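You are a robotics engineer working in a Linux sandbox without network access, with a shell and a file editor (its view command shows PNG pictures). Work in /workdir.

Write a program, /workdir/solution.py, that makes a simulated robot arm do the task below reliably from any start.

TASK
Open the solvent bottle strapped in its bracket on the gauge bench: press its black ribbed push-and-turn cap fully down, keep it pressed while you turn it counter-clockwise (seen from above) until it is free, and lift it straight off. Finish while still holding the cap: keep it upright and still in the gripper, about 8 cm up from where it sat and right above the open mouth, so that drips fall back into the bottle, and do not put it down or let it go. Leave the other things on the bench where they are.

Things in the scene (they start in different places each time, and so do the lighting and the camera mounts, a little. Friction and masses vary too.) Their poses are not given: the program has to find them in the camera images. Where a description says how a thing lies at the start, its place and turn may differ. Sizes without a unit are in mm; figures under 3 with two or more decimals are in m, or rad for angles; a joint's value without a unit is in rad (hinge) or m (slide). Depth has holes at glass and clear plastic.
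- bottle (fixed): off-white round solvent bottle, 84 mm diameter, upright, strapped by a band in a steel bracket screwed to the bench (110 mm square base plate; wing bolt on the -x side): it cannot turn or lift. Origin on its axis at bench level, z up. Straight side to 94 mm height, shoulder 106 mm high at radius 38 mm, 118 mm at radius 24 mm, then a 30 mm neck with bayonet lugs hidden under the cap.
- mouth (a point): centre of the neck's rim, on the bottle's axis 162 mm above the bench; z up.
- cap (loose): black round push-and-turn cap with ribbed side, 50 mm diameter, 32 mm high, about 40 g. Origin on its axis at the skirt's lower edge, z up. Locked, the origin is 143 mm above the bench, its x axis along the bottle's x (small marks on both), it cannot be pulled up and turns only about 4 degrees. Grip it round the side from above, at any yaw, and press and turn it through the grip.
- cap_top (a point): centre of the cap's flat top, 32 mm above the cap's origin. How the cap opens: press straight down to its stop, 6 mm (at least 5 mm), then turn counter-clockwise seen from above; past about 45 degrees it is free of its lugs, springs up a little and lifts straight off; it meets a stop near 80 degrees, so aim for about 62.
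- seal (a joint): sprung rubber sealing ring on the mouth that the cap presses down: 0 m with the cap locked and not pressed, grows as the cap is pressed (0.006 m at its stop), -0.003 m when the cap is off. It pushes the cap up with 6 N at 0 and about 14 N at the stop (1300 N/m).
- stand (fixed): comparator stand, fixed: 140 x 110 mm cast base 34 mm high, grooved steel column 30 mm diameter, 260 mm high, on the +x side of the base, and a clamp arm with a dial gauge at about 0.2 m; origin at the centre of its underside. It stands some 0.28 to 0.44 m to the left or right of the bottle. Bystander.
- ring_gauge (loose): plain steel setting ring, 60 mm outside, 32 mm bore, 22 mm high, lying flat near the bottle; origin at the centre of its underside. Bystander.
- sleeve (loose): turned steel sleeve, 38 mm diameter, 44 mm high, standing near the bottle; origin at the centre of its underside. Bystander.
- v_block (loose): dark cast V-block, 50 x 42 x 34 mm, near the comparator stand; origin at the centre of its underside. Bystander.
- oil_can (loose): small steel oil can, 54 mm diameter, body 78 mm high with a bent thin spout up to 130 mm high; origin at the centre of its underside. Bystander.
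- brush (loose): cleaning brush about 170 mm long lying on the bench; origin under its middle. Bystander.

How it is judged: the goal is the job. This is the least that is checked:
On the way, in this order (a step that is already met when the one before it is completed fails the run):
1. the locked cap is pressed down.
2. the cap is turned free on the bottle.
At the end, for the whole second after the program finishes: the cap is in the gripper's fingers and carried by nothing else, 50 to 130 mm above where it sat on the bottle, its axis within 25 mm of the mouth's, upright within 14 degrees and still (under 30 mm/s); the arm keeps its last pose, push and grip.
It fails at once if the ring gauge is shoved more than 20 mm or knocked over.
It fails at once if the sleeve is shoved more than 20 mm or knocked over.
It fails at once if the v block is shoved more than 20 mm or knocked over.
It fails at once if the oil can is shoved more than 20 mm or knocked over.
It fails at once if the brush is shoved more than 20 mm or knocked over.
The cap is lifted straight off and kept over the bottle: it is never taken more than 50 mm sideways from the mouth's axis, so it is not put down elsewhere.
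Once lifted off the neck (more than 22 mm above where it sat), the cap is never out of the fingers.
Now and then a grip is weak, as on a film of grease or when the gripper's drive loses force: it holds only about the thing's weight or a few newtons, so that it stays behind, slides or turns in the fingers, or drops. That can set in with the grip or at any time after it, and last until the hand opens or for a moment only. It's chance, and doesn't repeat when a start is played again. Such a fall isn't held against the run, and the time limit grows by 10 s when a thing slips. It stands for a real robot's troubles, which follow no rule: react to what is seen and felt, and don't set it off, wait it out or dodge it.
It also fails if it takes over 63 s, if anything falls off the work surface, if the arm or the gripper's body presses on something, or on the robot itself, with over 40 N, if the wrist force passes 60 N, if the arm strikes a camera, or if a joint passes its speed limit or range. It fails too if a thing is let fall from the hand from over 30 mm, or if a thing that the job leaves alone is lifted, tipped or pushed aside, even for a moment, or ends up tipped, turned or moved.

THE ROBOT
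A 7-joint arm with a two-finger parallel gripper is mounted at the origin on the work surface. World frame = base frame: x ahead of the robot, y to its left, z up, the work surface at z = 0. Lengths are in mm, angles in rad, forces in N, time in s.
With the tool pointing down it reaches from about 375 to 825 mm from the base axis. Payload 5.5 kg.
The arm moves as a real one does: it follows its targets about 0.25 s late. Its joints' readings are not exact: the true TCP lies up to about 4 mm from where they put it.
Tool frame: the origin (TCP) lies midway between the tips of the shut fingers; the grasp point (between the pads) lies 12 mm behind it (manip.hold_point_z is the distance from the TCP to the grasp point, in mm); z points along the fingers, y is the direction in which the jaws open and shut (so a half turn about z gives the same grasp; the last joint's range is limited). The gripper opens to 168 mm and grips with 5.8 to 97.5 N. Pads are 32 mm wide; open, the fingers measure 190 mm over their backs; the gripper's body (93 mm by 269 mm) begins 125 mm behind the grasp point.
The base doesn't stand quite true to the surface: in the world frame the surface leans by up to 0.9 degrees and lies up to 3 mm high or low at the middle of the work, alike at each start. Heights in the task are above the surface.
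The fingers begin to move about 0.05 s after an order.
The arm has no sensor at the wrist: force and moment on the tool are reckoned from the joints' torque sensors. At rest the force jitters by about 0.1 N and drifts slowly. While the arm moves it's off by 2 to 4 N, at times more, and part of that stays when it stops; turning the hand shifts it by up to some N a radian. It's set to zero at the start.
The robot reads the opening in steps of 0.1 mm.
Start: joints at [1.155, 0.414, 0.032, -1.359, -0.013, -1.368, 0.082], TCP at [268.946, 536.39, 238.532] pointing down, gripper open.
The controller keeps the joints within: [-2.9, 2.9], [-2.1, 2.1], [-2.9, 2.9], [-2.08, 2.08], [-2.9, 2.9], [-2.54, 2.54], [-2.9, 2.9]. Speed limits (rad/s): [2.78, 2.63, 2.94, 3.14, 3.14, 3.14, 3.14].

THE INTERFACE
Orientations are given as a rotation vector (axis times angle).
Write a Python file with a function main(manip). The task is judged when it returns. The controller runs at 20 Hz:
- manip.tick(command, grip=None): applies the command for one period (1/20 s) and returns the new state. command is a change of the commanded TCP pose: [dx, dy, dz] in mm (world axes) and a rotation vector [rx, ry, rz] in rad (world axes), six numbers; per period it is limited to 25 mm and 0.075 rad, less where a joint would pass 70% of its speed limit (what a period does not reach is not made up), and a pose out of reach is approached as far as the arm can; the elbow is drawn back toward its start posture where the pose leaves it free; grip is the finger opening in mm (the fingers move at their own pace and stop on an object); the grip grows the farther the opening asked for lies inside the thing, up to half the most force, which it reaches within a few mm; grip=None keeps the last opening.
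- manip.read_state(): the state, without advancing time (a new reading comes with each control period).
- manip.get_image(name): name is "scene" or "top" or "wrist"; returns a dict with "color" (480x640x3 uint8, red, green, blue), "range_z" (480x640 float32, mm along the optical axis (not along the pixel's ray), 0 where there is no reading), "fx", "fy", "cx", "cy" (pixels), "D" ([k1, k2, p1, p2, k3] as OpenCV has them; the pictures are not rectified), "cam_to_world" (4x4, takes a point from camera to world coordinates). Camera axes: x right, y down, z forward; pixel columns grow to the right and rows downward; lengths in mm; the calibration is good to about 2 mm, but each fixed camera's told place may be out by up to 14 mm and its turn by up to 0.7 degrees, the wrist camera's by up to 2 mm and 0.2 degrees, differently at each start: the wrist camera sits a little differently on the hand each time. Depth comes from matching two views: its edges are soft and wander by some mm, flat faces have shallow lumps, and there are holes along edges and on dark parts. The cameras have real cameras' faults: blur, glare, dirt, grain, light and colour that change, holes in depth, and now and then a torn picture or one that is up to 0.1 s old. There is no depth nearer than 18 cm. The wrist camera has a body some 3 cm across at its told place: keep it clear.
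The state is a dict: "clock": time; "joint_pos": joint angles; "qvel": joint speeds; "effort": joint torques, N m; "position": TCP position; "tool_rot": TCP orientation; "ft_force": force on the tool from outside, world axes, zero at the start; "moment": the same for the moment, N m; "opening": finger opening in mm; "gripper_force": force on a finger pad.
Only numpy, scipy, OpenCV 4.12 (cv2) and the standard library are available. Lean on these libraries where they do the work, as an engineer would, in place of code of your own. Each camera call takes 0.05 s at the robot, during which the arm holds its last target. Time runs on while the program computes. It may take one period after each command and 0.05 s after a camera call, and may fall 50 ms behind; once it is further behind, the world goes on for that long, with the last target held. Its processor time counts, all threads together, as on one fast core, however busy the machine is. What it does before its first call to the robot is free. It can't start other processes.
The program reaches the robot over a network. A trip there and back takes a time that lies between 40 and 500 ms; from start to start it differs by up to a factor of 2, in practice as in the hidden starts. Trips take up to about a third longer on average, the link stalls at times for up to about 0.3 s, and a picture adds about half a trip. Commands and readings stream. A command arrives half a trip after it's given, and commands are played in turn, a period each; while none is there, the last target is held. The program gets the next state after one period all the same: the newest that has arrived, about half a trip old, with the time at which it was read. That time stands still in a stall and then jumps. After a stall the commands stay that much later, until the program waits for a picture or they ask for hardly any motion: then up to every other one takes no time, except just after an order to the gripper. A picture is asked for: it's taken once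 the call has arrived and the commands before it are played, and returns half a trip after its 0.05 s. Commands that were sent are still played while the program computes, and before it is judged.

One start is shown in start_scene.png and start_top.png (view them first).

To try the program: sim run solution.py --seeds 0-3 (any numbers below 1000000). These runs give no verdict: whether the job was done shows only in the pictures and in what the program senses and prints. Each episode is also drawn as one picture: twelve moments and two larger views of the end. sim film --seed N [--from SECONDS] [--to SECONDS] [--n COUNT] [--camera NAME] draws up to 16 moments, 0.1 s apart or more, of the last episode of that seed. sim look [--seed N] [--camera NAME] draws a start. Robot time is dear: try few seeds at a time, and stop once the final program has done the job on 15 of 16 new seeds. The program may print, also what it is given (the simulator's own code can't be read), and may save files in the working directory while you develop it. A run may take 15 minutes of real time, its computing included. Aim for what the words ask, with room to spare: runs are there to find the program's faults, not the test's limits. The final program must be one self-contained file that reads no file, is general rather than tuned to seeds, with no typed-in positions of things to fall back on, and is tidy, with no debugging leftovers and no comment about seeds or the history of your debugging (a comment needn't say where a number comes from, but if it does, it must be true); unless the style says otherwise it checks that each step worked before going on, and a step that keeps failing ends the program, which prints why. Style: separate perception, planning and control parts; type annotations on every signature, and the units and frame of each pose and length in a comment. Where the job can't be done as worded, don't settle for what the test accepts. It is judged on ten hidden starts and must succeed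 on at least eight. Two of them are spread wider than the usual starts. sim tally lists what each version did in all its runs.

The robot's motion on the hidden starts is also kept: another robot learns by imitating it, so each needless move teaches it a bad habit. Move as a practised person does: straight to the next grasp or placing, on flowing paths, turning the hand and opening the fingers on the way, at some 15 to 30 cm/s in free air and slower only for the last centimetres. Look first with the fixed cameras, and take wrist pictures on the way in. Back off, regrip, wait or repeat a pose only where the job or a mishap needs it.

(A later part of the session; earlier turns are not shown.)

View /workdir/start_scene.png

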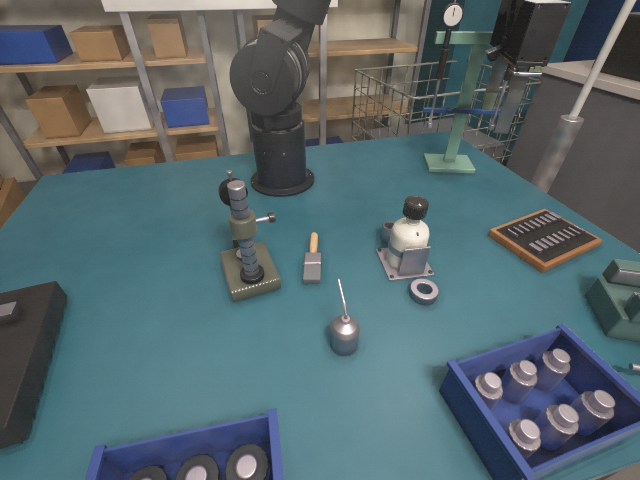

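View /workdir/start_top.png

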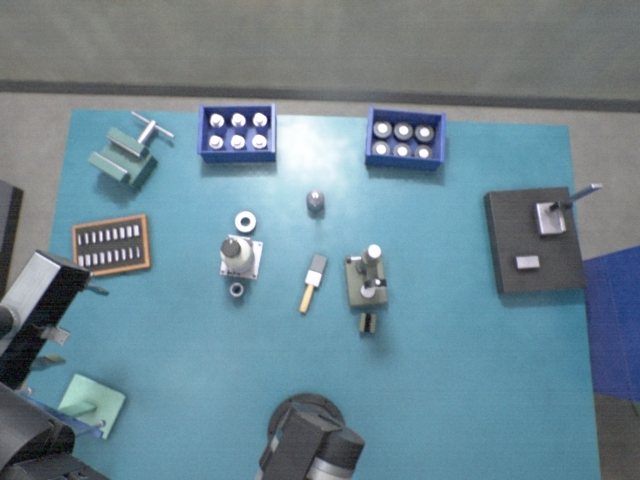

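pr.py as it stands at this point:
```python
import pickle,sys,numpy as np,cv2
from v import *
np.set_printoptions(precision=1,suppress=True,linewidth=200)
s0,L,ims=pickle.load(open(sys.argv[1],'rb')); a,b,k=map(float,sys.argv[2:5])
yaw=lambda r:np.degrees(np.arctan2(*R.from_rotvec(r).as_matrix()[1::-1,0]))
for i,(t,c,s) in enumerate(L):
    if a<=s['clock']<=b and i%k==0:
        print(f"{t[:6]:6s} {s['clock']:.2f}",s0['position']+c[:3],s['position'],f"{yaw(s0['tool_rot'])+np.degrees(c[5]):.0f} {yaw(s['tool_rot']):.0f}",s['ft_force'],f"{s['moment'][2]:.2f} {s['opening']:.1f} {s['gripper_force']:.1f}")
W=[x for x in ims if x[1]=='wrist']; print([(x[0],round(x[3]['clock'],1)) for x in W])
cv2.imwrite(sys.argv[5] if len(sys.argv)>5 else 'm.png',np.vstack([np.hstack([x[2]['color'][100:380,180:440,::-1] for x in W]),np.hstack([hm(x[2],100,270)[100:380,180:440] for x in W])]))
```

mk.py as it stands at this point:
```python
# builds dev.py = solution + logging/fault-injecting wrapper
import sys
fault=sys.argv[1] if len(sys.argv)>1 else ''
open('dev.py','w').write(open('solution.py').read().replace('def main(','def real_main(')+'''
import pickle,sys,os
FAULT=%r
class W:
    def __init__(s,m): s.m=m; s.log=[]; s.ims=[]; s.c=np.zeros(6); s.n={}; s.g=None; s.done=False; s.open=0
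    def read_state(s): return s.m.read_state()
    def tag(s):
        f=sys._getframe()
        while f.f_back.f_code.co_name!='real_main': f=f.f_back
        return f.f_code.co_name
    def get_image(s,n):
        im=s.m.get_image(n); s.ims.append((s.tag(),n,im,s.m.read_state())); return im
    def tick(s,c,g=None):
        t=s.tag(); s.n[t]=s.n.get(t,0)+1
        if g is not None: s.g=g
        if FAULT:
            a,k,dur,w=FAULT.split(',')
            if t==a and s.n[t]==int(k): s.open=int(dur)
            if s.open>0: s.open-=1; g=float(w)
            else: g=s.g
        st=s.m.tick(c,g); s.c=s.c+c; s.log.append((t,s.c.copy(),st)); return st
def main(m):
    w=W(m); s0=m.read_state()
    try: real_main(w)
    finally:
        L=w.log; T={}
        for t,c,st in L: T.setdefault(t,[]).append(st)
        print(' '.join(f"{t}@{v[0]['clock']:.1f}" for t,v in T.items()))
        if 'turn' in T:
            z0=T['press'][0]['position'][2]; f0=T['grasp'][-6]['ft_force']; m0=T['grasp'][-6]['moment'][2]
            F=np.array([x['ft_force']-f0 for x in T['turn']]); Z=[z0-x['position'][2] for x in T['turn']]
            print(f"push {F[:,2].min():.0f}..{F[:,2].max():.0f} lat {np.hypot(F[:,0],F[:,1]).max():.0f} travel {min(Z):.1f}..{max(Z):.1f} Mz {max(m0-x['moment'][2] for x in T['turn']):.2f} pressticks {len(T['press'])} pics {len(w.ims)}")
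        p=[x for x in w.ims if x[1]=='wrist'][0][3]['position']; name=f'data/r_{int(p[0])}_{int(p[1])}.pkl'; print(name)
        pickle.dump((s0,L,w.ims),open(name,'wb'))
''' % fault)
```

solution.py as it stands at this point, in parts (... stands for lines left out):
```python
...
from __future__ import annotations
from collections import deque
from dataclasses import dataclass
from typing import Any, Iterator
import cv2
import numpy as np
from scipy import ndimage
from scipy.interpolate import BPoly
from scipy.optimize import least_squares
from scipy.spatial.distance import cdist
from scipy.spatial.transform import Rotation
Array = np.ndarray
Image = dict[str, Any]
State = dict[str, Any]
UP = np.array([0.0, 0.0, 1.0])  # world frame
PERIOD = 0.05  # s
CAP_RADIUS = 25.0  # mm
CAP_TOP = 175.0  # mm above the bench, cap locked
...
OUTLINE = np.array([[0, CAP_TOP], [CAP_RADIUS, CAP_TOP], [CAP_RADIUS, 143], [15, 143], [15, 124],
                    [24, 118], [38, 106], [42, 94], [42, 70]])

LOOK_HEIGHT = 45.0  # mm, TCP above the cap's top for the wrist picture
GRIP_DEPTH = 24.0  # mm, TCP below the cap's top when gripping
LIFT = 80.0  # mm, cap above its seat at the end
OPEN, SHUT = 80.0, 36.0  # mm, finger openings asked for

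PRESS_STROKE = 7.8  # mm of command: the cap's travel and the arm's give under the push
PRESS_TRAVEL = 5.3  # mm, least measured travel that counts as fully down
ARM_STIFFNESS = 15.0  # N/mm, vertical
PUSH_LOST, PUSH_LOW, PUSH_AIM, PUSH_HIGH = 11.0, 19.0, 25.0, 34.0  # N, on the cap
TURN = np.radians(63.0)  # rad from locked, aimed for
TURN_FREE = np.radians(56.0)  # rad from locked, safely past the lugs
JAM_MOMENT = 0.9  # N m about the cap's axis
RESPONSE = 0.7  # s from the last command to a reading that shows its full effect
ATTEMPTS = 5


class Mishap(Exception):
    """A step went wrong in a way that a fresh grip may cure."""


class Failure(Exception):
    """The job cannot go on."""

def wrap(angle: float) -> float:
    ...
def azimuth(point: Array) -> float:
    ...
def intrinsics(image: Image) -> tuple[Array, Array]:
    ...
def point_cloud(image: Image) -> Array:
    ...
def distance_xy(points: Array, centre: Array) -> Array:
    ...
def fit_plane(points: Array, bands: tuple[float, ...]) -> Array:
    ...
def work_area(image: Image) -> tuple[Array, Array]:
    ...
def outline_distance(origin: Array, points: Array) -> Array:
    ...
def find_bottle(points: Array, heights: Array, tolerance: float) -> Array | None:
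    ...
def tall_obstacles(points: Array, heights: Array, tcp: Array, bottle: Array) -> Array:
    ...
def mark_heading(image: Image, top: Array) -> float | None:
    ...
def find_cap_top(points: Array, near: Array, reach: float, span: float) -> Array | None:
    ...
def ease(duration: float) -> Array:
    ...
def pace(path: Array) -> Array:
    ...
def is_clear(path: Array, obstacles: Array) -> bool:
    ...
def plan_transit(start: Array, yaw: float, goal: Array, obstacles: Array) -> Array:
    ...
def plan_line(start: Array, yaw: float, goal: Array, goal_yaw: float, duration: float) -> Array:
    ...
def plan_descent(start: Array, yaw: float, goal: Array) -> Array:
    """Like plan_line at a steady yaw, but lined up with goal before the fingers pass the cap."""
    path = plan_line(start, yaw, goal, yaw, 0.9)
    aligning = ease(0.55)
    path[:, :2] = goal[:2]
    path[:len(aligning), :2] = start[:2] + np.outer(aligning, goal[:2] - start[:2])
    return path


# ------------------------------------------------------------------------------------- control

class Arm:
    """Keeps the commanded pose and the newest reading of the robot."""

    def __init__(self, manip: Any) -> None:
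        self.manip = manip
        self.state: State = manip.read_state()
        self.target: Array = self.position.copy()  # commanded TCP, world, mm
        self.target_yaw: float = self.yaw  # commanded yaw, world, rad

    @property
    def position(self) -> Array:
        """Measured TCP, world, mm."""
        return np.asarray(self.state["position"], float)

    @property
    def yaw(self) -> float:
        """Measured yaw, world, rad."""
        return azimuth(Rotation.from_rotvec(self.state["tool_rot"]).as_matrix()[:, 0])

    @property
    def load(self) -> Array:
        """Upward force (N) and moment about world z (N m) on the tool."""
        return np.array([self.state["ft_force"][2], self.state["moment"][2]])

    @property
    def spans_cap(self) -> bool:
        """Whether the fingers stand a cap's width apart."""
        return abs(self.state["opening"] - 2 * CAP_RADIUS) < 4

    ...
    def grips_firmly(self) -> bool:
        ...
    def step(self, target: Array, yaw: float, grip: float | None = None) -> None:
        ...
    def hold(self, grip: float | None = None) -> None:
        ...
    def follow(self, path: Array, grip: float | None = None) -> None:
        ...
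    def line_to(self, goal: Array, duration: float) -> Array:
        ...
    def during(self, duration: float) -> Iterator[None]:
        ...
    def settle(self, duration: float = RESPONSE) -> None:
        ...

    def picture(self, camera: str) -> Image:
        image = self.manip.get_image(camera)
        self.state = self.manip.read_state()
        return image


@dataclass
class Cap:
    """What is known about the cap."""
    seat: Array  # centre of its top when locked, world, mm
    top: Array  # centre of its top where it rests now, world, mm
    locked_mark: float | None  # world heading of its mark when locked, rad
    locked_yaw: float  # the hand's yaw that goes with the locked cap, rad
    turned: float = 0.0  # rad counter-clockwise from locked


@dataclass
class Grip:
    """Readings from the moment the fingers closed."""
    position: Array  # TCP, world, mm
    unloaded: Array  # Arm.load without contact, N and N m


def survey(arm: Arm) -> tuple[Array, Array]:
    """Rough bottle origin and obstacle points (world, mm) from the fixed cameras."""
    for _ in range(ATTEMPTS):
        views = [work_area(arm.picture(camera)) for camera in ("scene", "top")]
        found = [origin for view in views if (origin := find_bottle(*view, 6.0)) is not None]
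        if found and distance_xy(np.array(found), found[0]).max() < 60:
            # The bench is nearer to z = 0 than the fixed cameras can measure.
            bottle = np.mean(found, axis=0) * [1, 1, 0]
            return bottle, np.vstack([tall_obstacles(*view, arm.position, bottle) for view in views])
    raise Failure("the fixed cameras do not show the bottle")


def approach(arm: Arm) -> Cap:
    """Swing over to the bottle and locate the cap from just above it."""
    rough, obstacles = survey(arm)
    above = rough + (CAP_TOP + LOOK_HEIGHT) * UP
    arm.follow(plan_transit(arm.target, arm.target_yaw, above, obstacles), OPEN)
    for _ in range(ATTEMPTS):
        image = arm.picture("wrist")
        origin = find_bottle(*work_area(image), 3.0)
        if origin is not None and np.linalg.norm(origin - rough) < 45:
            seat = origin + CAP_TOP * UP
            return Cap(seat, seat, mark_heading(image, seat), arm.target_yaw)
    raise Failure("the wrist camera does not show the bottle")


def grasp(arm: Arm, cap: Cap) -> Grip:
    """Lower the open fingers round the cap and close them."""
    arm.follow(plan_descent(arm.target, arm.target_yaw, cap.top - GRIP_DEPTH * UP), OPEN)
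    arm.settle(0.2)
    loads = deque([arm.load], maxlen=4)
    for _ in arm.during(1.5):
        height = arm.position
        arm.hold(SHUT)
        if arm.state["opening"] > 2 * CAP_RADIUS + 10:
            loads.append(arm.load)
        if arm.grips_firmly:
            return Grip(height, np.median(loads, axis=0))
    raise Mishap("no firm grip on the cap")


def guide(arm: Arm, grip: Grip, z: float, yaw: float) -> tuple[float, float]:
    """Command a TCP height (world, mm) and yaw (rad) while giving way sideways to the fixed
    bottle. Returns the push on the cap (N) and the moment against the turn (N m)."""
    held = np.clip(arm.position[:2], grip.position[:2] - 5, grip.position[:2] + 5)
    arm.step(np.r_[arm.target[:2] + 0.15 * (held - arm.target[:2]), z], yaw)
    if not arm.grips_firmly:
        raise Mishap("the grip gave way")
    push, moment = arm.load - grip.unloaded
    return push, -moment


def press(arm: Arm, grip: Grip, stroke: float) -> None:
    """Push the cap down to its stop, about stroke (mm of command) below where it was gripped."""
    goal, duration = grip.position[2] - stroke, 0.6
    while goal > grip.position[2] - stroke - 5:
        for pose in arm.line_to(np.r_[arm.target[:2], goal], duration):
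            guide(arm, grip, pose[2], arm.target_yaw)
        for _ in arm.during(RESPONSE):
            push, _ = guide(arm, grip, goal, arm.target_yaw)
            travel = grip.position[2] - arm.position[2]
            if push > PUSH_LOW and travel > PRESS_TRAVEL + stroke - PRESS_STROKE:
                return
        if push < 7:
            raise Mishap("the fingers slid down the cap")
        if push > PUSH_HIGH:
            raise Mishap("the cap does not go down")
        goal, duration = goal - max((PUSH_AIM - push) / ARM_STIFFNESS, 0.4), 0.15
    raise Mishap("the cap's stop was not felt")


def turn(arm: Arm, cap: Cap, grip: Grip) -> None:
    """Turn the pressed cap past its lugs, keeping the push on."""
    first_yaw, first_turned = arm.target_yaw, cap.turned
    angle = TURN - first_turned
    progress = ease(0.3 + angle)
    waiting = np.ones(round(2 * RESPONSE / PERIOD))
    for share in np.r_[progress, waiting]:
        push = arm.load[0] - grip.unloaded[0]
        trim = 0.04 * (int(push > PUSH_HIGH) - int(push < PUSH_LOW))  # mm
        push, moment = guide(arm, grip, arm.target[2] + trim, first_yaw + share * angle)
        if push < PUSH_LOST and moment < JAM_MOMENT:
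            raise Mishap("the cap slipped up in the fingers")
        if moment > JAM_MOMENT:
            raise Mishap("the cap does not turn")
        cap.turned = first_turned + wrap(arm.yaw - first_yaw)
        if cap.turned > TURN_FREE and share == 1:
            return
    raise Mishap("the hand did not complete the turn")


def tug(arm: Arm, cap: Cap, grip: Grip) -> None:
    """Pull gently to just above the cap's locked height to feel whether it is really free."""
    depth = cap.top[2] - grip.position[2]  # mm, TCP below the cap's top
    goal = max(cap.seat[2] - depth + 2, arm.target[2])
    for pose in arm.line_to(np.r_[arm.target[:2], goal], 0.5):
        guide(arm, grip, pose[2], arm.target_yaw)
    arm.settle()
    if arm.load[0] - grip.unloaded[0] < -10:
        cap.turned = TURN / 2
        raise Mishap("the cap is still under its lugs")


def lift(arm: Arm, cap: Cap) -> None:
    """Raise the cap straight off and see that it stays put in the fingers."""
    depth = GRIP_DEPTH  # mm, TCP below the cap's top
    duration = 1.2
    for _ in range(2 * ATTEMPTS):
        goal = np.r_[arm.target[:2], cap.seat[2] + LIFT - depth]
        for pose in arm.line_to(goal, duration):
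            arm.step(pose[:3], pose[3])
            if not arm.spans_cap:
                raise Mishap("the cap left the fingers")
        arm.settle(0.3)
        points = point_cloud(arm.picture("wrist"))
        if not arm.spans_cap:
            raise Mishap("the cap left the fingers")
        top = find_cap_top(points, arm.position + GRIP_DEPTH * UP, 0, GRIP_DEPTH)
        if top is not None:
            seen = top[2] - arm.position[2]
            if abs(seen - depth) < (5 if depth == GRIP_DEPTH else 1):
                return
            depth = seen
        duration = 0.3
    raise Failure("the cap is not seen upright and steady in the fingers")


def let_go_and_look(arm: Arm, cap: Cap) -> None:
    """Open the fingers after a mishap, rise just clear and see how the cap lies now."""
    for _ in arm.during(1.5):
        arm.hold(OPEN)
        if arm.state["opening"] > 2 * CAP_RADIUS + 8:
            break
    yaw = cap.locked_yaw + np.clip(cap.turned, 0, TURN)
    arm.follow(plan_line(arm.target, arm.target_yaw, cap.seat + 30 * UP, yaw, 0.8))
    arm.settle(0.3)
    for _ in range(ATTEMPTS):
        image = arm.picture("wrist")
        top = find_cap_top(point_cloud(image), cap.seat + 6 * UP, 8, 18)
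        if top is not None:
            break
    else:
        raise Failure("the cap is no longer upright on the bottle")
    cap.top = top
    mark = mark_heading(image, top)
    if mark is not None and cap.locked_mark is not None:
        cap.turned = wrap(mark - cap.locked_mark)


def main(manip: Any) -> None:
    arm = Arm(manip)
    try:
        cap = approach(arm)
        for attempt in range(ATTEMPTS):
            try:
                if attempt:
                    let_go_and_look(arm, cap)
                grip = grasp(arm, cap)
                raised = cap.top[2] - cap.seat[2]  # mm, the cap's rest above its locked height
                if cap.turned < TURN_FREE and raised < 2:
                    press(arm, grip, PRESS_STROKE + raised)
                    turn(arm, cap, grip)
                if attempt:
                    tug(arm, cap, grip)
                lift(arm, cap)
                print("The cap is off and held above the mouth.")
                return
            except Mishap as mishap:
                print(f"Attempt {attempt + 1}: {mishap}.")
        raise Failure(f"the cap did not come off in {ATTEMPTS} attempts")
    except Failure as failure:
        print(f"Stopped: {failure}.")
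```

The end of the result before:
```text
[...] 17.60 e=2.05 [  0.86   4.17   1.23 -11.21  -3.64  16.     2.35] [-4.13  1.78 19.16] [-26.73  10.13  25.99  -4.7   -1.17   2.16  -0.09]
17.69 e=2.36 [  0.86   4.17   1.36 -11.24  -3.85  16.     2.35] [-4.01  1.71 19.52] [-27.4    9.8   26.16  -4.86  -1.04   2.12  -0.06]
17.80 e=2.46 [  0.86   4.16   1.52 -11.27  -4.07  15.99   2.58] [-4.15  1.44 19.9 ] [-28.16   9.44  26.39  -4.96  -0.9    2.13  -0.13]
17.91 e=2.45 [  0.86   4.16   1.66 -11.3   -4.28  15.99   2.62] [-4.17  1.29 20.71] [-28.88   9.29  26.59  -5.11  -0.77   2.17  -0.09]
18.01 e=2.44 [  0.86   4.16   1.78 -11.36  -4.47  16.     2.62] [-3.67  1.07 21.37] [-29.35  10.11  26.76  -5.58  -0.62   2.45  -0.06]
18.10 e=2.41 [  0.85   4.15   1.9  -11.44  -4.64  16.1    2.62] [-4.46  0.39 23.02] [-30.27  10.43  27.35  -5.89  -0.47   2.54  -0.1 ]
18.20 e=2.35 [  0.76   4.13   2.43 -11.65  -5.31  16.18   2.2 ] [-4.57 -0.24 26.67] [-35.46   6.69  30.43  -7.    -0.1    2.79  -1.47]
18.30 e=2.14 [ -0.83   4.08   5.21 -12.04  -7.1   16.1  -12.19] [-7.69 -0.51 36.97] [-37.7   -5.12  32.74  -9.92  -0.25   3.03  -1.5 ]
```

```bash
cd /workdir; python3 - <<'E'
s=open('solution.py').read()
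a=s.index('PRESS_STROKE ='); b=s.index('class Mishap')
s=s[:a]+'''CAP_TRAVEL = 6.0  # mm from locked down to the stop
# Joint friction can hold the arm short of its target and let go once the hand turns, so the push
# is bounded through the overdrive: how far the commanded TCP lies below the cap's stop.
PRESS_OVERDRIVES = (1.4, 2.2)  # mm, tried in turn
TURN_OVERDRIVE = 0.6  # mm
PUSH_SPRING, PUSH_STOP, PUSH_HIGH = 11.0, 17.0, 32.0  # N: nearly down, on the stop, too hard
TURN = np.radians(63.0)  # rad from locked, aimed for
TURN_FREE = np.radians(50.0)  # rad from locked, safely past the lugs
JAM_MOMENT = 1.4  # N m against the turn
RESPONSE = 0.7  # s from the last command to a reading that shows its full effect
PICTURE_TRIES = 4
GRIP_TRIES = 8


'''+s[b:]
s=s.replace('range(ATTEMPTS):\n        views','range(PICTURE_TRIES):\n        views').replace('range(ATTEMPTS):\n        image = arm.picture("wrist")\n        origin','range(PICTURE_TRIES):\n        image = arm.picture("wrist")\n        origin')
a=s.index('    @property\n    def load'); b=s.index('    @property\n    def spans_cap')
s=s[:a]+'''    @property
    def force_up(self) -> float:
        """Force on the tool along world z, N."""
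        return float(self.state["ft_force"][2])

'''+s[b:]
a=s.index('@dataclass\nclass Cap'); b=s.index('def survey')
s=s[:a]+'''@dataclass
class Cap:
    """What is known about the cap."""
    seat: Array  # centre of its top when locked, world, mm
    top: Array  # centre of its top where it last rested, world, mm
    locked_mark: float | None  # world heading of its mark when locked, rad
    turned: float = 0.0  # rad counter-clockwise from locked
    free: bool = False  # known to be clear of its lugs

    def read_mark(self, image: Image, top: Array) -> None:
        """Update the turn from a picture in which the cap's top is at top (world, mm)."""
        mark = mark_heading(image, top)
        if mark is not None and self.locked_mark is not None:
            self.turned = wrap(mark - self.locked_mark)
            self.free = self.free or self.turned > TURN_FREE


@dataclass
class Grip:
    """How the cap sits in the fingers."""
    position: Array  # TCP when the fingers closed, world, mm
    depth: float  # mm, TCP below the cap's top
    force_zero: float  # N, Arm.force_up just before contact

    def push(self, arm: Arm) -> float:
        """Downward force on the cap, N."""
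        return arm.force_up - self.force_zero

    def cap_top(self, arm: Arm) -> Array:
        """Centre of the held cap's top, world, mm."""
        return arm.position + self.depth * UP


'''+s[b:]
s=s.replace('mark_heading(image, seat), arm.target_yaw)','mark_heading(image, seat))')
a=s.index('def grasp')
s=s[:a]+'''def grasp(arm: Arm, cap: Cap) -> Grip:
    """Bring the open fingers round the cap and close them."""
    goal = cap.top - GRIP_DEPTH * UP
    if np.linalg.norm(goal - arm.target) > 1:
        arm.follow(plan_descent(arm.target, arm.target_yaw, goal), OPEN)
        arm.settle(0.2)
    forces = deque([arm.force_up], maxlen=4)
    for _ in arm.during(1.5):
        position = arm.position
        arm.hold(SHUT)
        if arm.state["opening"] > 2 * CAP_RADIUS + 10:
            forces.append(arm.force_up)
        if arm.grips_firmly:
            return Grip(position, cap.top[2] - position[2], float(np.median(forces)))
    raise Mishap("no firm grip on the cap")


def guide(arm: Arm, grip: Grip, z: float, yaw: float) -> None:
    """Command a TCP height (world, mm) and yaw (rad), giving way sideways to the fixed bottle."""
    held = np.clip(arm.position[:2], grip.position[:2] - 5, grip.position[:2] + 5)
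    arm.step(np.r_[arm.target[:2] + 0.15 * (held - arm.target[:2]), z], yaw)
    if not arm.grips_firmly:
        raise Mishap("the grip gave way")


def guide_to(arm: Arm, grip: Grip, z: float, duration: float) -> None:
    """Move the gripped cap along its axis to a commanded TCP height (world, mm)."""
    for pose in arm.line_to(np.r_[arm.target[:2], z], duration):
        guide(arm, grip, pose[2], arm.target_yaw)


def press(arm: Arm, cap: Cap, grip: Grip) -> None:
    """Push the cap down until its stop is felt."""
    stop = cap.seat[2] - CAP_TRAVEL - grip.depth  # TCP height with the cap on its stop, world, mm
    for overdrive, duration in zip(PRESS_OVERDRIVES, (0.5, 0.15)):
        guide_to(arm, grip, stop - overdrive, duration)
        for _ in arm.during(RESPONSE):
            guide(arm, grip, stop - overdrive, arm.target_yaw)
            if arm.position[2] < stop + 0.5 and grip.push(arm) > PUSH_STOP:
                return
            if arm.position[2] < stop - 1 and grip.push(arm) < PUSH_SPRING:
                raise Mishap("the fingers slid down the cap")
    stalled_on_stop = abs(arm.position[2] - stop) < 0.6 and grip.push(arm) > PUSH_SPRING
    if not stalled_on_stop:
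        raise Mishap("the cap's stop was not felt")


def turn(arm: Arm, cap: Cap, grip: Grip) -> None:
    """Turn the pressed cap past its lugs, keeping the push on, and look whether it came along."""
    stop = arm.position[2]  # TCP height with the cap on its stop, world, mm
    first_yaw, first_turned = arm.target_yaw, cap.turned
    angle = TURN - first_turned

    def check_slip() -> None:
        if arm.position[2] < stop - 1.5 or grip.push(arm) < PUSH_SPRING / 2:
            raise Mishap("the cap slipped up in the fingers")
        cap.turned = first_turned + wrap(arm.yaw - first_yaw)

    guide_to(arm, grip, stop - TURN_OVERDRIVE, 0.1)
    for share in np.r_[ease(0.3 + angle), np.ones(3)]:
        push = grip.push(arm)
        trim = 0.05 * (int(push > PUSH_HIGH) - int(push < PUSH_STOP))  # mm
        z = np.clip(arm.target[2] + trim, stop - PRESS_OVERDRIVES[0], stop)
        guide(arm, grip, z, first_yaw + share * angle)
        check_slip()
        if -arm.state["moment"][2] > JAM_MOMENT:
            break
    for _ in range(2):
        image = arm.picture("wrist")
        check_slip()
        cap.read_mark(image, np.r_[cap.seat[:2], grip.cap_top(arm)[2]])
        if cap.free:
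            return


def feel_if_free(arm: Arm, cap: Cap, grip: Grip) -> None:
    """Creep upward until the cap has risen above its locked height or is felt to hold."""
    clear = max(cap.seat[2], cap.top[2]) + 3  # world height of the cap's top, mm
    for _ in arm.during(7.0):
        guide(arm, grip, max(arm.target[2] + 0.1, arm.position[2] - 0.5), arm.target_yaw)
        if grip.push(arm) < -10:
            break
        if grip.cap_top(arm)[2] > clear:
            cap.free = True
            return
    cap.turned = min(cap.turned, TURN / 2)
    raise Mishap("the cap is still under its lugs")


def lift(arm: Arm, cap: Cap, grip: Grip) -> None:
    """Raise the cap straight off and see that it stays put in the fingers."""
    duration, tolerance = 1.2, 4.0  # s; mm by which the cap may differ from where it should be
    for _ in range(2 * PICTURE_TRIES):
        goal = np.r_[arm.target[:2], cap.seat[2] + LIFT - grip.depth]
        for pose in arm.line_to(goal, duration):
            arm.step(pose[:3], pose[3])
            on_neck = pose[2] + grip.depth < cap.seat[2] + 15
            if not arm.spans_cap or (on_neck and not arm.grips_firmly):
                raise Mishap("the grip gave way in the lift")
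        arm.settle(0.3)
        points = point_cloud(arm.picture("wrist"))
        if not arm.spans_cap:
            raise Mishap("the cap left the fingers")
        top = find_cap_top(points, arm.position + GRIP_DEPTH * UP, 0, GRIP_DEPTH)
        if top is not None:
            shift = top[2] - grip.cap_top(arm)[2]
            if abs(shift) < tolerance:
                return
            grip.depth, tolerance = grip.depth + shift, 1.0
        duration = 0.3
    raise Failure("the cap is not seen upright and steady in the fingers")


def let_go_and_look(arm: Arm, cap: Cap) -> None:
    """Open the fingers after a mishap and see how the cap lies now."""
    arm.hold(OPEN)
    arm.settle(0.15)
    # The hand is turned back only if its last joint would run short in the rest of the turn.
    to_turn = 0.0 if cap.free else TURN - cap.turned
    yaw = min(arm.target_yaw, azimuth(cap.seat) + np.radians(130) - to_turn)
    goal = np.r_[cap.seat[:2], max(arm.target[2], cap.top[2] - GRIP_DEPTH)]
    arm.follow(plan_line(arm.target, arm.target_yaw, goal, yaw, 0.3 + arm.target_yaw - yaw))
    arm.settle(0.2)
    for _ in range(PICTURE_TRIES):
        image = arm.picture("wrist")
        top = find_cap_top(point_cloud(image), cap.seat + 6 * UP, 8, 18)
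        if top is not None:
            centred = np.linalg.norm(top[:2] - cap.seat[:2]) < 4
            cap.top = np.r_[cap.seat[:2], top[2]] if centred else top
            cap.read_mark(image, cap.top)
            return
    raise Failure("the cap is no longer upright on the bottle")


def take_off(arm: Arm, cap: Cap) -> None:
    """One try at the rest of the job, from open fingers above or round the cap."""
    grip = grasp(arm, cap)
    if not cap.free and cap.turned < TURN_FREE:
        press(arm, cap, grip)
        turn(arm, cap, grip)
    if not cap.free:
        feel_if_free(arm, cap, grip)
    lift(arm, cap, grip)


def main(manip: Any) -> None:
    arm = Arm(manip)
    try:
        cap = approach(arm)
        for attempt in range(1, GRIP_TRIES + 1):
            try:
                take_off(arm, cap)
                print("The cap is off and held above the mouth.")
                return
            except Mishap as mishap:
                print(f"Grip {attempt}: {mishap}.")
            let_go_and_look(arm, cap)
        raise Failure(f"the cap did not come off in {GRIP_TRIES} grips")
    except Failure as failure:
        print(f"Stopped: {failure}.")
'''
s=s.replace('''    path = plan_line(start, yaw, goal, yaw, 0.9)
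    aligning = ease(0.55)
''','''    duration = 0.2 + 0.085 * np.sqrt(np.linalg.norm(goal - start))
    path = plan_line(start, yaw, goal, yaw, duration)
    aligning = ease(0.6 * duration)
''')
open('solution.py','w').write(s)
m=open('mk.py').read()
m=m.replace("!='real_main'","not in ('real_main','take_off')".join([' ','']))
m=m.replace("""        L=w.log; T={}
        for t,c,st in L: T.setdefault(t,[]).append(st)
        print(' '.join(f"{t}@{v[0]['clock']:.1f}" for t,v in T.items()))
        if 'turn' in T:
            z0=T['press'][0]['position'][2]; f0=T['grasp'][-6]['ft_force']; m0=T['grasp'][-6]['moment'][2]
""","""        L=w.log; import itertools
        G=[(t,[x[2] for x in v]) for t,v in itertools.groupby(L,lambda x:x[0])]
        print(' '.join(f"{t}@{v[0]['clock']:.1f}" for t,v in G))
        T={}
        for t,v in G:
            T[t]=v
            if t!='turn': continue
            z0=T['grasp'][-2]['position'][2]; f0=T['grasp'][-5]['ft_force']; m0=0
""")
open('mk.py','w').write(m)
E
python3 mk.py; sim run dev.py --seeds 4-9
```

```text
seed 4: ran (11.49 s, 0.06 s of it while the program computed)
  peaks (forces smoothed over 0.04 s; joint_speed as a share of its limit): {'wrist_N': 36.23, 'joint_speed': 0.33}
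  printed:
    The cap is off and held above the mouth.
    approach@0.7 grasp@3.4 press@5.1 turn@6.2 lift@8.3
    push 21..34 lat 8 travel 6.6..6.7 Mz 0.31 pressticks 21 pics 5
    data/r_586_224.pkl
seed 5: ran (13.17 s, 0.06 s of it while the program computed)
  peaks (forces smoothed over 0.04 s; joint_speed as a share of its limit): {'wrist_N': 31.61, 'joint_speed': 0.33}
  printed:
    The cap is off and held above the mouth.
    approach@0.9 grasp@5.3 press@6.9 turn@7.8 lift@9.9
    push 25..31 lat 13 travel 6.4..6.5 Mz 1.15 pressticks 17 pics 5
    data/r_580_-232.pkl
seed 6: ran (12.13 s)
  peaks (forces smoothed over 0.04 s; joint_speed as a share of its limit): {'wrist_N': 37.09, 'joint_speed': 0.34}
  printed:
    The cap is off and held above the mouth.
    approach@0.7 grasp@3.8 press@5.5 turn@6.6 lift@8.7
    push 20..35 lat 11 travel 6.4..6.6 Mz 0.48 pressticks 21 pics 5
    data/r_521_121.pkl
seed 7: ran (14.12 s, 0.05 s of it while the program computed)
  peaks (forces smoothed over 0.04 s; joint_speed as a share of its limit): {'wrist_N': 34.38, 'joint_speed': 0.34}
  printed:
    The cap is off and held above the mouth.
    approach@0.9 grasp@5.6 press@7.3 turn@8.4 lift@10.5
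    push 21..33 lat 8 travel 6.4..6.5 Mz 0.44 pressticks 21 pics 5
    data/r_497_-264.pkl
seed 8: ran (11.67 s)
  peaks (forces smoothed over 0.04 s; joint_speed as a share of its limit): {'wrist_N': 42.93, 'joint_speed': 0.34}
  printed:
    The cap is off and held above the mouth.
    approach@0.8 grasp@3.5 press@5.2 turn@6.2 lift@8.3
    push 22..42 lat 11 travel 6.2..6.5 Mz 0.54 pressticks 19 pics 5
    data/r_529_268.pkl
seed 9: ran (11.98 s, 0.06 s of it while the program computed)
  peaks (forces smoothed over 0.04 s; joint_speed as a share of its limit): {'wrist_N': 30.72, 'joint_speed': 0.34}
  printed:
    The cap is off and held above the mouth.
    approach@0.6 grasp@4.1 press@5.7 turn@6.7 lift@8.7
    push 22..29 lat 9 travel 6.7..6.8 Mz 0.09 pressticks 20 pics 5
    data/r_484_-30.pkl
seed 4 drawn, picture: /workdir/pics/film_20_4.png
seed 5 drawn, picture: /workdir/pics/film_20_5.png
seed 6 drawn, picture: /workdir/pics/film_20_6.png
seed 7 drawn, picture: /workdir/pics/film_20_7.png
seed 8 drawn, picture: /workdir/pics/film_20_8.png
seed 9 drawn, picture: /workdir/pics/film_20_9.png
6 run
```

View /workdir/pics/film_20_7.png

```bash
cd /workdir; python3 pr.py data/r_529_268.pkl 4.6 11 2 a.png;  python3 - <<'E'
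import pickle,glob,numpy as np
for f in glob.glob('data/r_*'):
    s0,L,ims=pickle.load(open(f,'rb')); T=[s for t,c,s in L if t=='turn']
    print(f,[round(float(g([s['moment'][2] for s in T])),2) for g in(lambda x:x[0],min)],round(min(s['effort'][6] for s in T),2))
E
```

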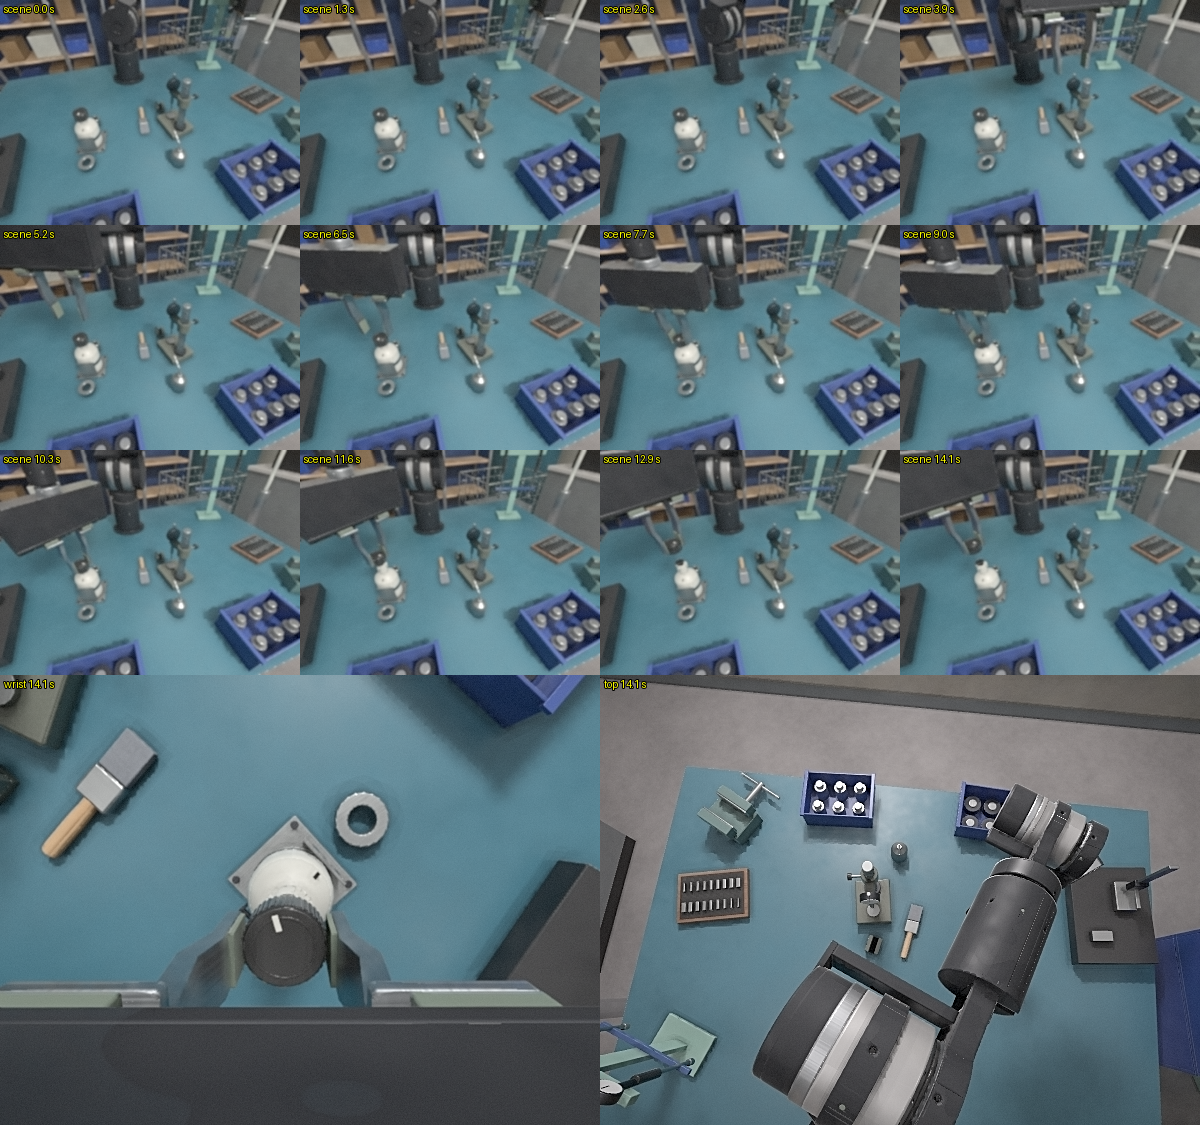

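```text
grasp  4.61 [523.8 275.7 152.5] [524.3 275.  169.2] 27 27 [-2.4  3.7  0.8] -0.28 80.0 0.0
grasp  4.72 [523.8 275.7 152.5] [523.5 276.  160.7] 27 27 [-2.2  4.6 -0.1] -0.37 80.0 0.0
grasp  4.78 [523.8 275.7 152.5] [523.2 276.5 158.3] 27 27 [-2.1  3.9  0.4] -0.30 80.0 0.0
grasp  4.92 [523.8 275.7 152.5] [522.9 277.9 154.9] 27 27 [-2.   4.   1.4] -0.28 80.0 0.0
grasp  5.03 [523.8 275.7 152.5] [523.3 277.5 153.9] 27 27 [-2.3  3.7  1.6] -0.30 71.1 0.0
grasp  5.12 [523.8 275.7 152.5] [523.8 276.4 153.1] 27 27 [ 4.3 -7.3  5.1] -0.28 51.0 9.2
press  5.22 [523.9 275.7 152.3] [524.1 275.9 152.7] 27 27 [-1.5  2.9  7.6] -0.35 49.6 48.8
press  5.30 [523.9 275.8 151.1] [524.1 275.9 152.3] 27 27 [-1.5  3.2  7.5] -0.29 49.6 48.8
press  5.42 [524.  275.8 149.1] [524.1 275.8 151.8] 27 27 [-1.7  3.4  8.9] -0.29 49.6 48.8
press  5.53 [524.  275.8 147.2] [524.1 275.8 151.4] 27 27 [-1.3  3.8  9.2] -0.33 49.6 48.8
press  5.60 [524.  275.8 145.9] [524.1 275.8 151.2] 27 27 [-1.6  4.2  9. ] -0.35 49.6 48.8
press  5.72 [524.  275.8 145.7] [524.1 275.8 150.8] 27 27 [-2.3  3.4  9.4] -0.30 49.6 48.8
press  5.83 [524.1 275.8 145.7] [524.1 275.8 149.7] 27 27 [-2.9  2.8 10.8] -0.27 49.6 48.8
press  5.90 [524.1 275.8 145.7] [524.1 275.8 149. ] 27 27 [-3.8  2.8 12.2] -0.28 49.6 48.8
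press  5.99 [524.1 275.8 145.7] [524.1 275.8 148.1] 27 27 [-4.7  2.  13.6] -0.24 49.6 48.7
press  6.12 [524.1 275.8 145.7] [524.1 275.8 147. ] 27 27 [-4.7  1.2 18.7] -0.18 49.6 48.8
turn   6.23 [524.1 275.8 146.4] [524.2 275.9 146.8] 27 27 [-8.9  0.7 31.6] -0.21 49.6 48.8
turn   6.29 [524.1 275.8 146.4] [524.2 275.9 146.7] 28 27 [-10.3   0.8  37. ] -0.22 49.6 48.8
turn   6.42 [524.1 275.8 146.5] [524.2 275.9 146.6] 30 27 [-12.8   0.4  43.1] -0.26 49.6 48.8
turn   6.53 [524.2 275.9 146.6] [524.2 275.9 146.6] 34 27 [-11.5   0.6  40.8] -0.25 49.6 48.8
turn   6.62 [524.2 275.9 146.7] [524.2 275.9 146.7] 39 27 [-11.7   0.3  38.4] -0.24 49.6 48.8
turn   6.72 [524.2 275.9 146.8] [524.2 275.9 146.7] 45 27 [-11.5   0.4  37.1] -0.32 49.6 48.8
turn   6.83 [524.2 275.9 146.9] [524.3 275.9 146.8] 52 28 [-8.   2.7 32.7] -0.48 49.6 48.8
turn   6.92 [524.2 275.9 146.9] [524.5 276.  146.8] 58 31 [-6.9  2.6 31.4] -0.47 49.6 48.8
turn   7.03 [524.3 275.9 146.9] [524.7 276.1 146.8] 65 34 [-5.9  3.4 28.6] -0.54 49.6 48.8
turn   7.12 [524.4 276.  146.9] [524.9 276.2 146.8] 71 39 [-5.   1.4 27.5] -0.36 49.6 48.7
turn   7.21 [524.6 276.  146.9] [525.  276.3 146.8] 77 43 [-3.5  1.8 25.3] -0.35 49.6 48.7
turn   7.33 [524.7 276.1 146.9] [525.  276.4 146.8] 82 50 [-2.1  1.2 24.6] -0.28 49.6 48.7
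turn   7.41 [524.8 276.2 146.9] [525.  276.5 146.8] 86 56 [-3.2  0.5 24.8] -0.22 49.6 48.7
turn   7.53 [524.9 276.3 146.9] [524.9 276.5 146.8] 89 64 [-2.7  0.  24.6] -0.18 49.6 48.7
turn   7.61 [524.9 276.3 146.9] [524.9 276.5 146.8] 90 68 [-2.2  1.  24.5] -0.17 49.6 48.7
turn   7.73 [524.9 276.4 146.9] [524.7 276.6 146.8] 90 76 [-3.3 -0.2 26.2] -0.04 49.6 48.7
lift   8.29 [524.8 276.4 147.4] [524.4 276.8 146.7] 90 89 [-10.2  -3.8  30.1] 0.06 49.6 48.8
lift   8.38 [524.8 276.4 150.6] [524.4 276.8 146.7] 90 89 [-10.1  -3.5  30.2] 0.01 49.6 48.8
lift   8.47 [524.8 276.4 156.6] [524.4 276.8 146.7] 90 90 [-10.1  -3.6  30.3] 0.08 49.6 48.8
lift   8.60 [524.8 276.4 164.7] [524.4 276.8 146.7] 90 90 [-10.5  -3.8  30.7] 0.06 49.6 48.8
lift   8.69 [524.8 276.4 174.2] [524.4 276.7 146.7] 90 90 [-11.3   2.7  29.3] 0.05 49.6 48.8
lift   8.78 [524.8 276.4 184.7] [524.4 276.7 146.9] 90 90 [-5.7  2.5 15. ] 0.12 49.6 48.8
lift   8.89 [524.8 276.4 195.4] [524.4 276.6 149.5] 90 90 [-1.7  4.9  6.6] 0.15 49.6 48.8
lift   8.97 [524.8 276.4 205.9] [524.4 276.3 153.5] 90 90 [0.3 1.6 2.2] 0.28 49.6 48.8
lift   9.07 [524.8 276.4 215.4] [524.7 275.4 161.7] 90 90 [ 2.  -1.7 -1.8] 0.26 49.6 48.7
lift   9.18 [524.8 276.4 223.5] [525.4 275.5 173.5] 90 90 [ 0.8 -1.5 -2.4] 0.25 49.6 48.7
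lift   9.28 [524.8 276.4 229.4] [525.9 276.2 185.1] 90 90 [ 3.1  0.9 -1.2] 0.18 49.6 48.7
lift   9.39 [524.8 276.4 232.7] [525.8 276.9 197.1] 90 90 [ 3.8  0.  -2.3] 0.26 49.6 48.8
lift   9.48 [524.8 276.4 233.1] [525.7 277.  206. ] 90 90 [ 2.5  0.6 -2.1] 0.16 49.6 48.7
lift   9.59 [524.8 276.4 233.1] [525.5 276.9 215.1] 90 90 [ 3.7  0.4 -2.1] 0.24 49.6 48.8
lift   9.69 [524.8 276.4 233.1] [525.4 276.9 222.3] 90 90 [ 3.6 -0.9 -1.3] 0.30 49.6 48.7
lift   9.79 [524.8 276.4 233.1] [525.4 276.9 227.7] 90 90 [ 3.4 -1.2 -0.1] 0.29 49.6 48.7
[('approach', 3.5), ('turn', 8.2), ('lift', 10.2)]
data/r_521_121.pkl [0.55, -0.48] -1.1
data/r_462_-129.pkl [-0.13, -0.34] -1.12
data/r_484_-30.pkl [0.35, -0.09] -0.74
data/r_580_-232.pkl [-0.74, -1.15] -1.92
data/r_529_268.pkl [-0.19, -0.54] -1.35
data/r_497_-264.pkl [-0.36, -0.44] -1.23
data/r_586_224.pkl [-0.08, -0.31] -1.09
data/r_532_193.pkl [-0.09, -0.33] -1.14
```

```bash
cd /workdir; python3 - <<'E'
s=open('solution.py').read()
s=s.replace("(1.4, 2.2)","(1.1, 2.1)").replace("JAM_MOMENT = 1.4  # N m against the turn","JAM_MOMENT = 1.2  # N m against the turn")
s=s.replace('''        if -arm.state["moment"][2] > JAM_MOMENT:''','''        if arm.state["moment"][2] < jam_below:''')
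s=s.replace('''    angle = TURN - first_turned

''','''    angle = TURN - first_turned
    jam_below = min(arm.state["moment"][2], 0.0) - JAM_MOMENT  # N m about world z

''')
s=s.replace("stop - PRESS_OVERDRIVES[0], stop)","stop - 2.5 * TURN_OVERDRIVE, stop)")
open('solution.py','w').write(s)
E
python3 mk.py turn,20,5,53; sim run dev.py --seeds 10-11;python3 mk.py lift,12,4,53; sim run dev.py --seeds 12-13; python3 mk.py lift,27,4,53; sim run dev.py --seeds 14-16
```

```text
seed 10: ran (17.69 s, 0.05 s of it while the program computed)
  peaks (forces smoothed over 0.04 s; joint_speed as a share of its limit): {'wrist_N': 35.11, 'joint_speed': 0.34}
  printed:
    Grip 1: the grip gave way.
    The cap is off and held above the mouth.
    approach@0.7 grasp@3.8 press@5.8 turn@7.3 let_go_and_look@8.8 grasp@10.1 press@11.2 turn@13.0 lift@14.4
    push -0..35 lat 9 travel 6.1..6.3 Mz 0.36 pressticks 29 pics 6
    push 13..26 lat 15 travel 3.2..3.5 Mz 0.46 pressticks 37 pics 6
    data/r_509_104.pkl
seed 11: ran (17.7 s, 0.06 s of it while the program computed)
  peaks (forces smoothed over 0.04 s; joint_speed as a share of its limit): {'wrist_N': 38.56, 'joint_speed': 0.34}
  printed:
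    Grip 1: the grip gave way.
    The cap is off and held above the mouth.
    approach@0.9 grasp@4.1 press@5.8 turn@7.0 let_go_and_look@8.3 grasp@9.6 press@10.8 turn@12.6 lift@14.1
    push 23..30 lat 8 travel 6.6..6.6 Mz 0.17 pressticks 22 pics 6
    push 17..37 lat 17 travel 2.4..2.8 Mz 0.27 pressticks 36 pics 6
    data/r_542_106.pkl
seed 10 drawn, picture: /workdir/pics/film_22_10.png
seed 11 drawn, picture: /workdir/pics/film_22_11.png
2 run
seed 12: ran (17.12 s, 0.06 s of it while the program computed)
  peaks (forces smoothed over 0.04 s; joint_speed as a share of its limit): {'wrist_N': 29.15, 'joint_speed': 0.33}
  printed:
    Grip 1: the grip gave way in the lift.
    The cap is off and held above the mouth.
    approach@0.7 grasp@5.2 press@6.8 turn@7.8 lift@9.9 let_go_and_look@11.0 grasp@12.1 lift@13.9
    push 23..27 lat 7 travel 6.6..6.8 Mz 0.11 pressticks 19 pics 6
    data/r_516_-236.pkl
seed 13: ran (20.12 s, 0.07 s of it while the program computed)
  peaks (forces smoothed over 0.04 s; joint_speed as a share of its limit): {'wrist_N': 18.57, 'joint_speed': 0.33}
  printed:
    Grip 1: the grip gave way.
    Grip 2: the cap left the fingers.
    The cap is off and held above the mouth.
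    approach@0.6 grasp@4.7 press@6.3 let_go_and_look@6.7 grasp@7.9 press@8.4 turn@10.5 lift@12.6 let_go_and_look@14.3 grasp@15.3 lift@16.9
    push 11..15 lat 7 travel 4.4..5.9 Mz 0.92 pressticks 43 pics 8
    data/r_569_-178.pkl
seed 12 drawn, picture: /workdir/pics/film_24_12.png
seed 13 drawn, picture: /workdir/pics/film_24_13.png
2 run
seed 14: ran (22.04 s, 0.07 s of it while the program computed)
  peaks (forces smoothed over 0.04 s; joint_speed as a share of its limit): {'wrist_N': 18.78, 'joint_speed': 0.34}
  printed:
    Grip 1: the grip gave way.
    Grip 2: the cap left the fingers.
    The cap is off and held above the mouth.
    approach@0.8 grasp@4.5 press@6.1 let_go_and_look@7.0 grasp@8.2 press@8.7 turn@10.7 lift@12.7 let_go_and_look@15.6 grasp@16.9 lift@18.6
    push 11..15 lat 11 travel 4.7..6.0 Mz 0.18 pressticks 41 pics 9
    data/r_481_-87.pkl
seed 15: ran (16.67 s, 0.05 s of it while the program computed)
  peaks (forces smoothed over 0.04 s; joint_speed as a share of its limit): {'wrist_N': 37.11, 'joint_speed': 0.34}
  printed:
    Grip 1: the cap left the fingers.
    The cap is off and held above the mouth.
    approach@0.8 grasp@3.7 press@5.2 turn@6.2 lift@8.4 let_go_and_look@10.6 grasp@11.7 lift@13.4
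    push 23..37 lat 8 travel 6.5..6.6 Mz 0.49 pressticks 19 pics 7
    data/r_511_137.pkl
seed 16: ran (17.45 s, 0.05 s of it while the program computed)
  peaks (forces smoothed over 0.04 s; joint_speed as a share of its limit): {'wrist_N': 30.35, 'joint_speed': 0.33}
  printed:
    Grip 1: the grip gave way in the lift.
    The cap is off and held above the mouth.
    approach@0.6 grasp@5.0 press@6.6 turn@7.4 lift@9.5 let_go_and_look@11.6 grasp@12.7 lift@14.3
    push 24..29 lat 6 travel 6.4..6.6 Mz 1.09 pressticks 17 pics 7
    data/r_589_-247.pkl
seed 14 drawn, picture: /workdir/pics/film_27_14.png
seed 15 drawn, picture: /workdir/pics/film_27_15.png
seed 16 drawn, picture: /workdir/pics/film_27_16.png
3 run
```

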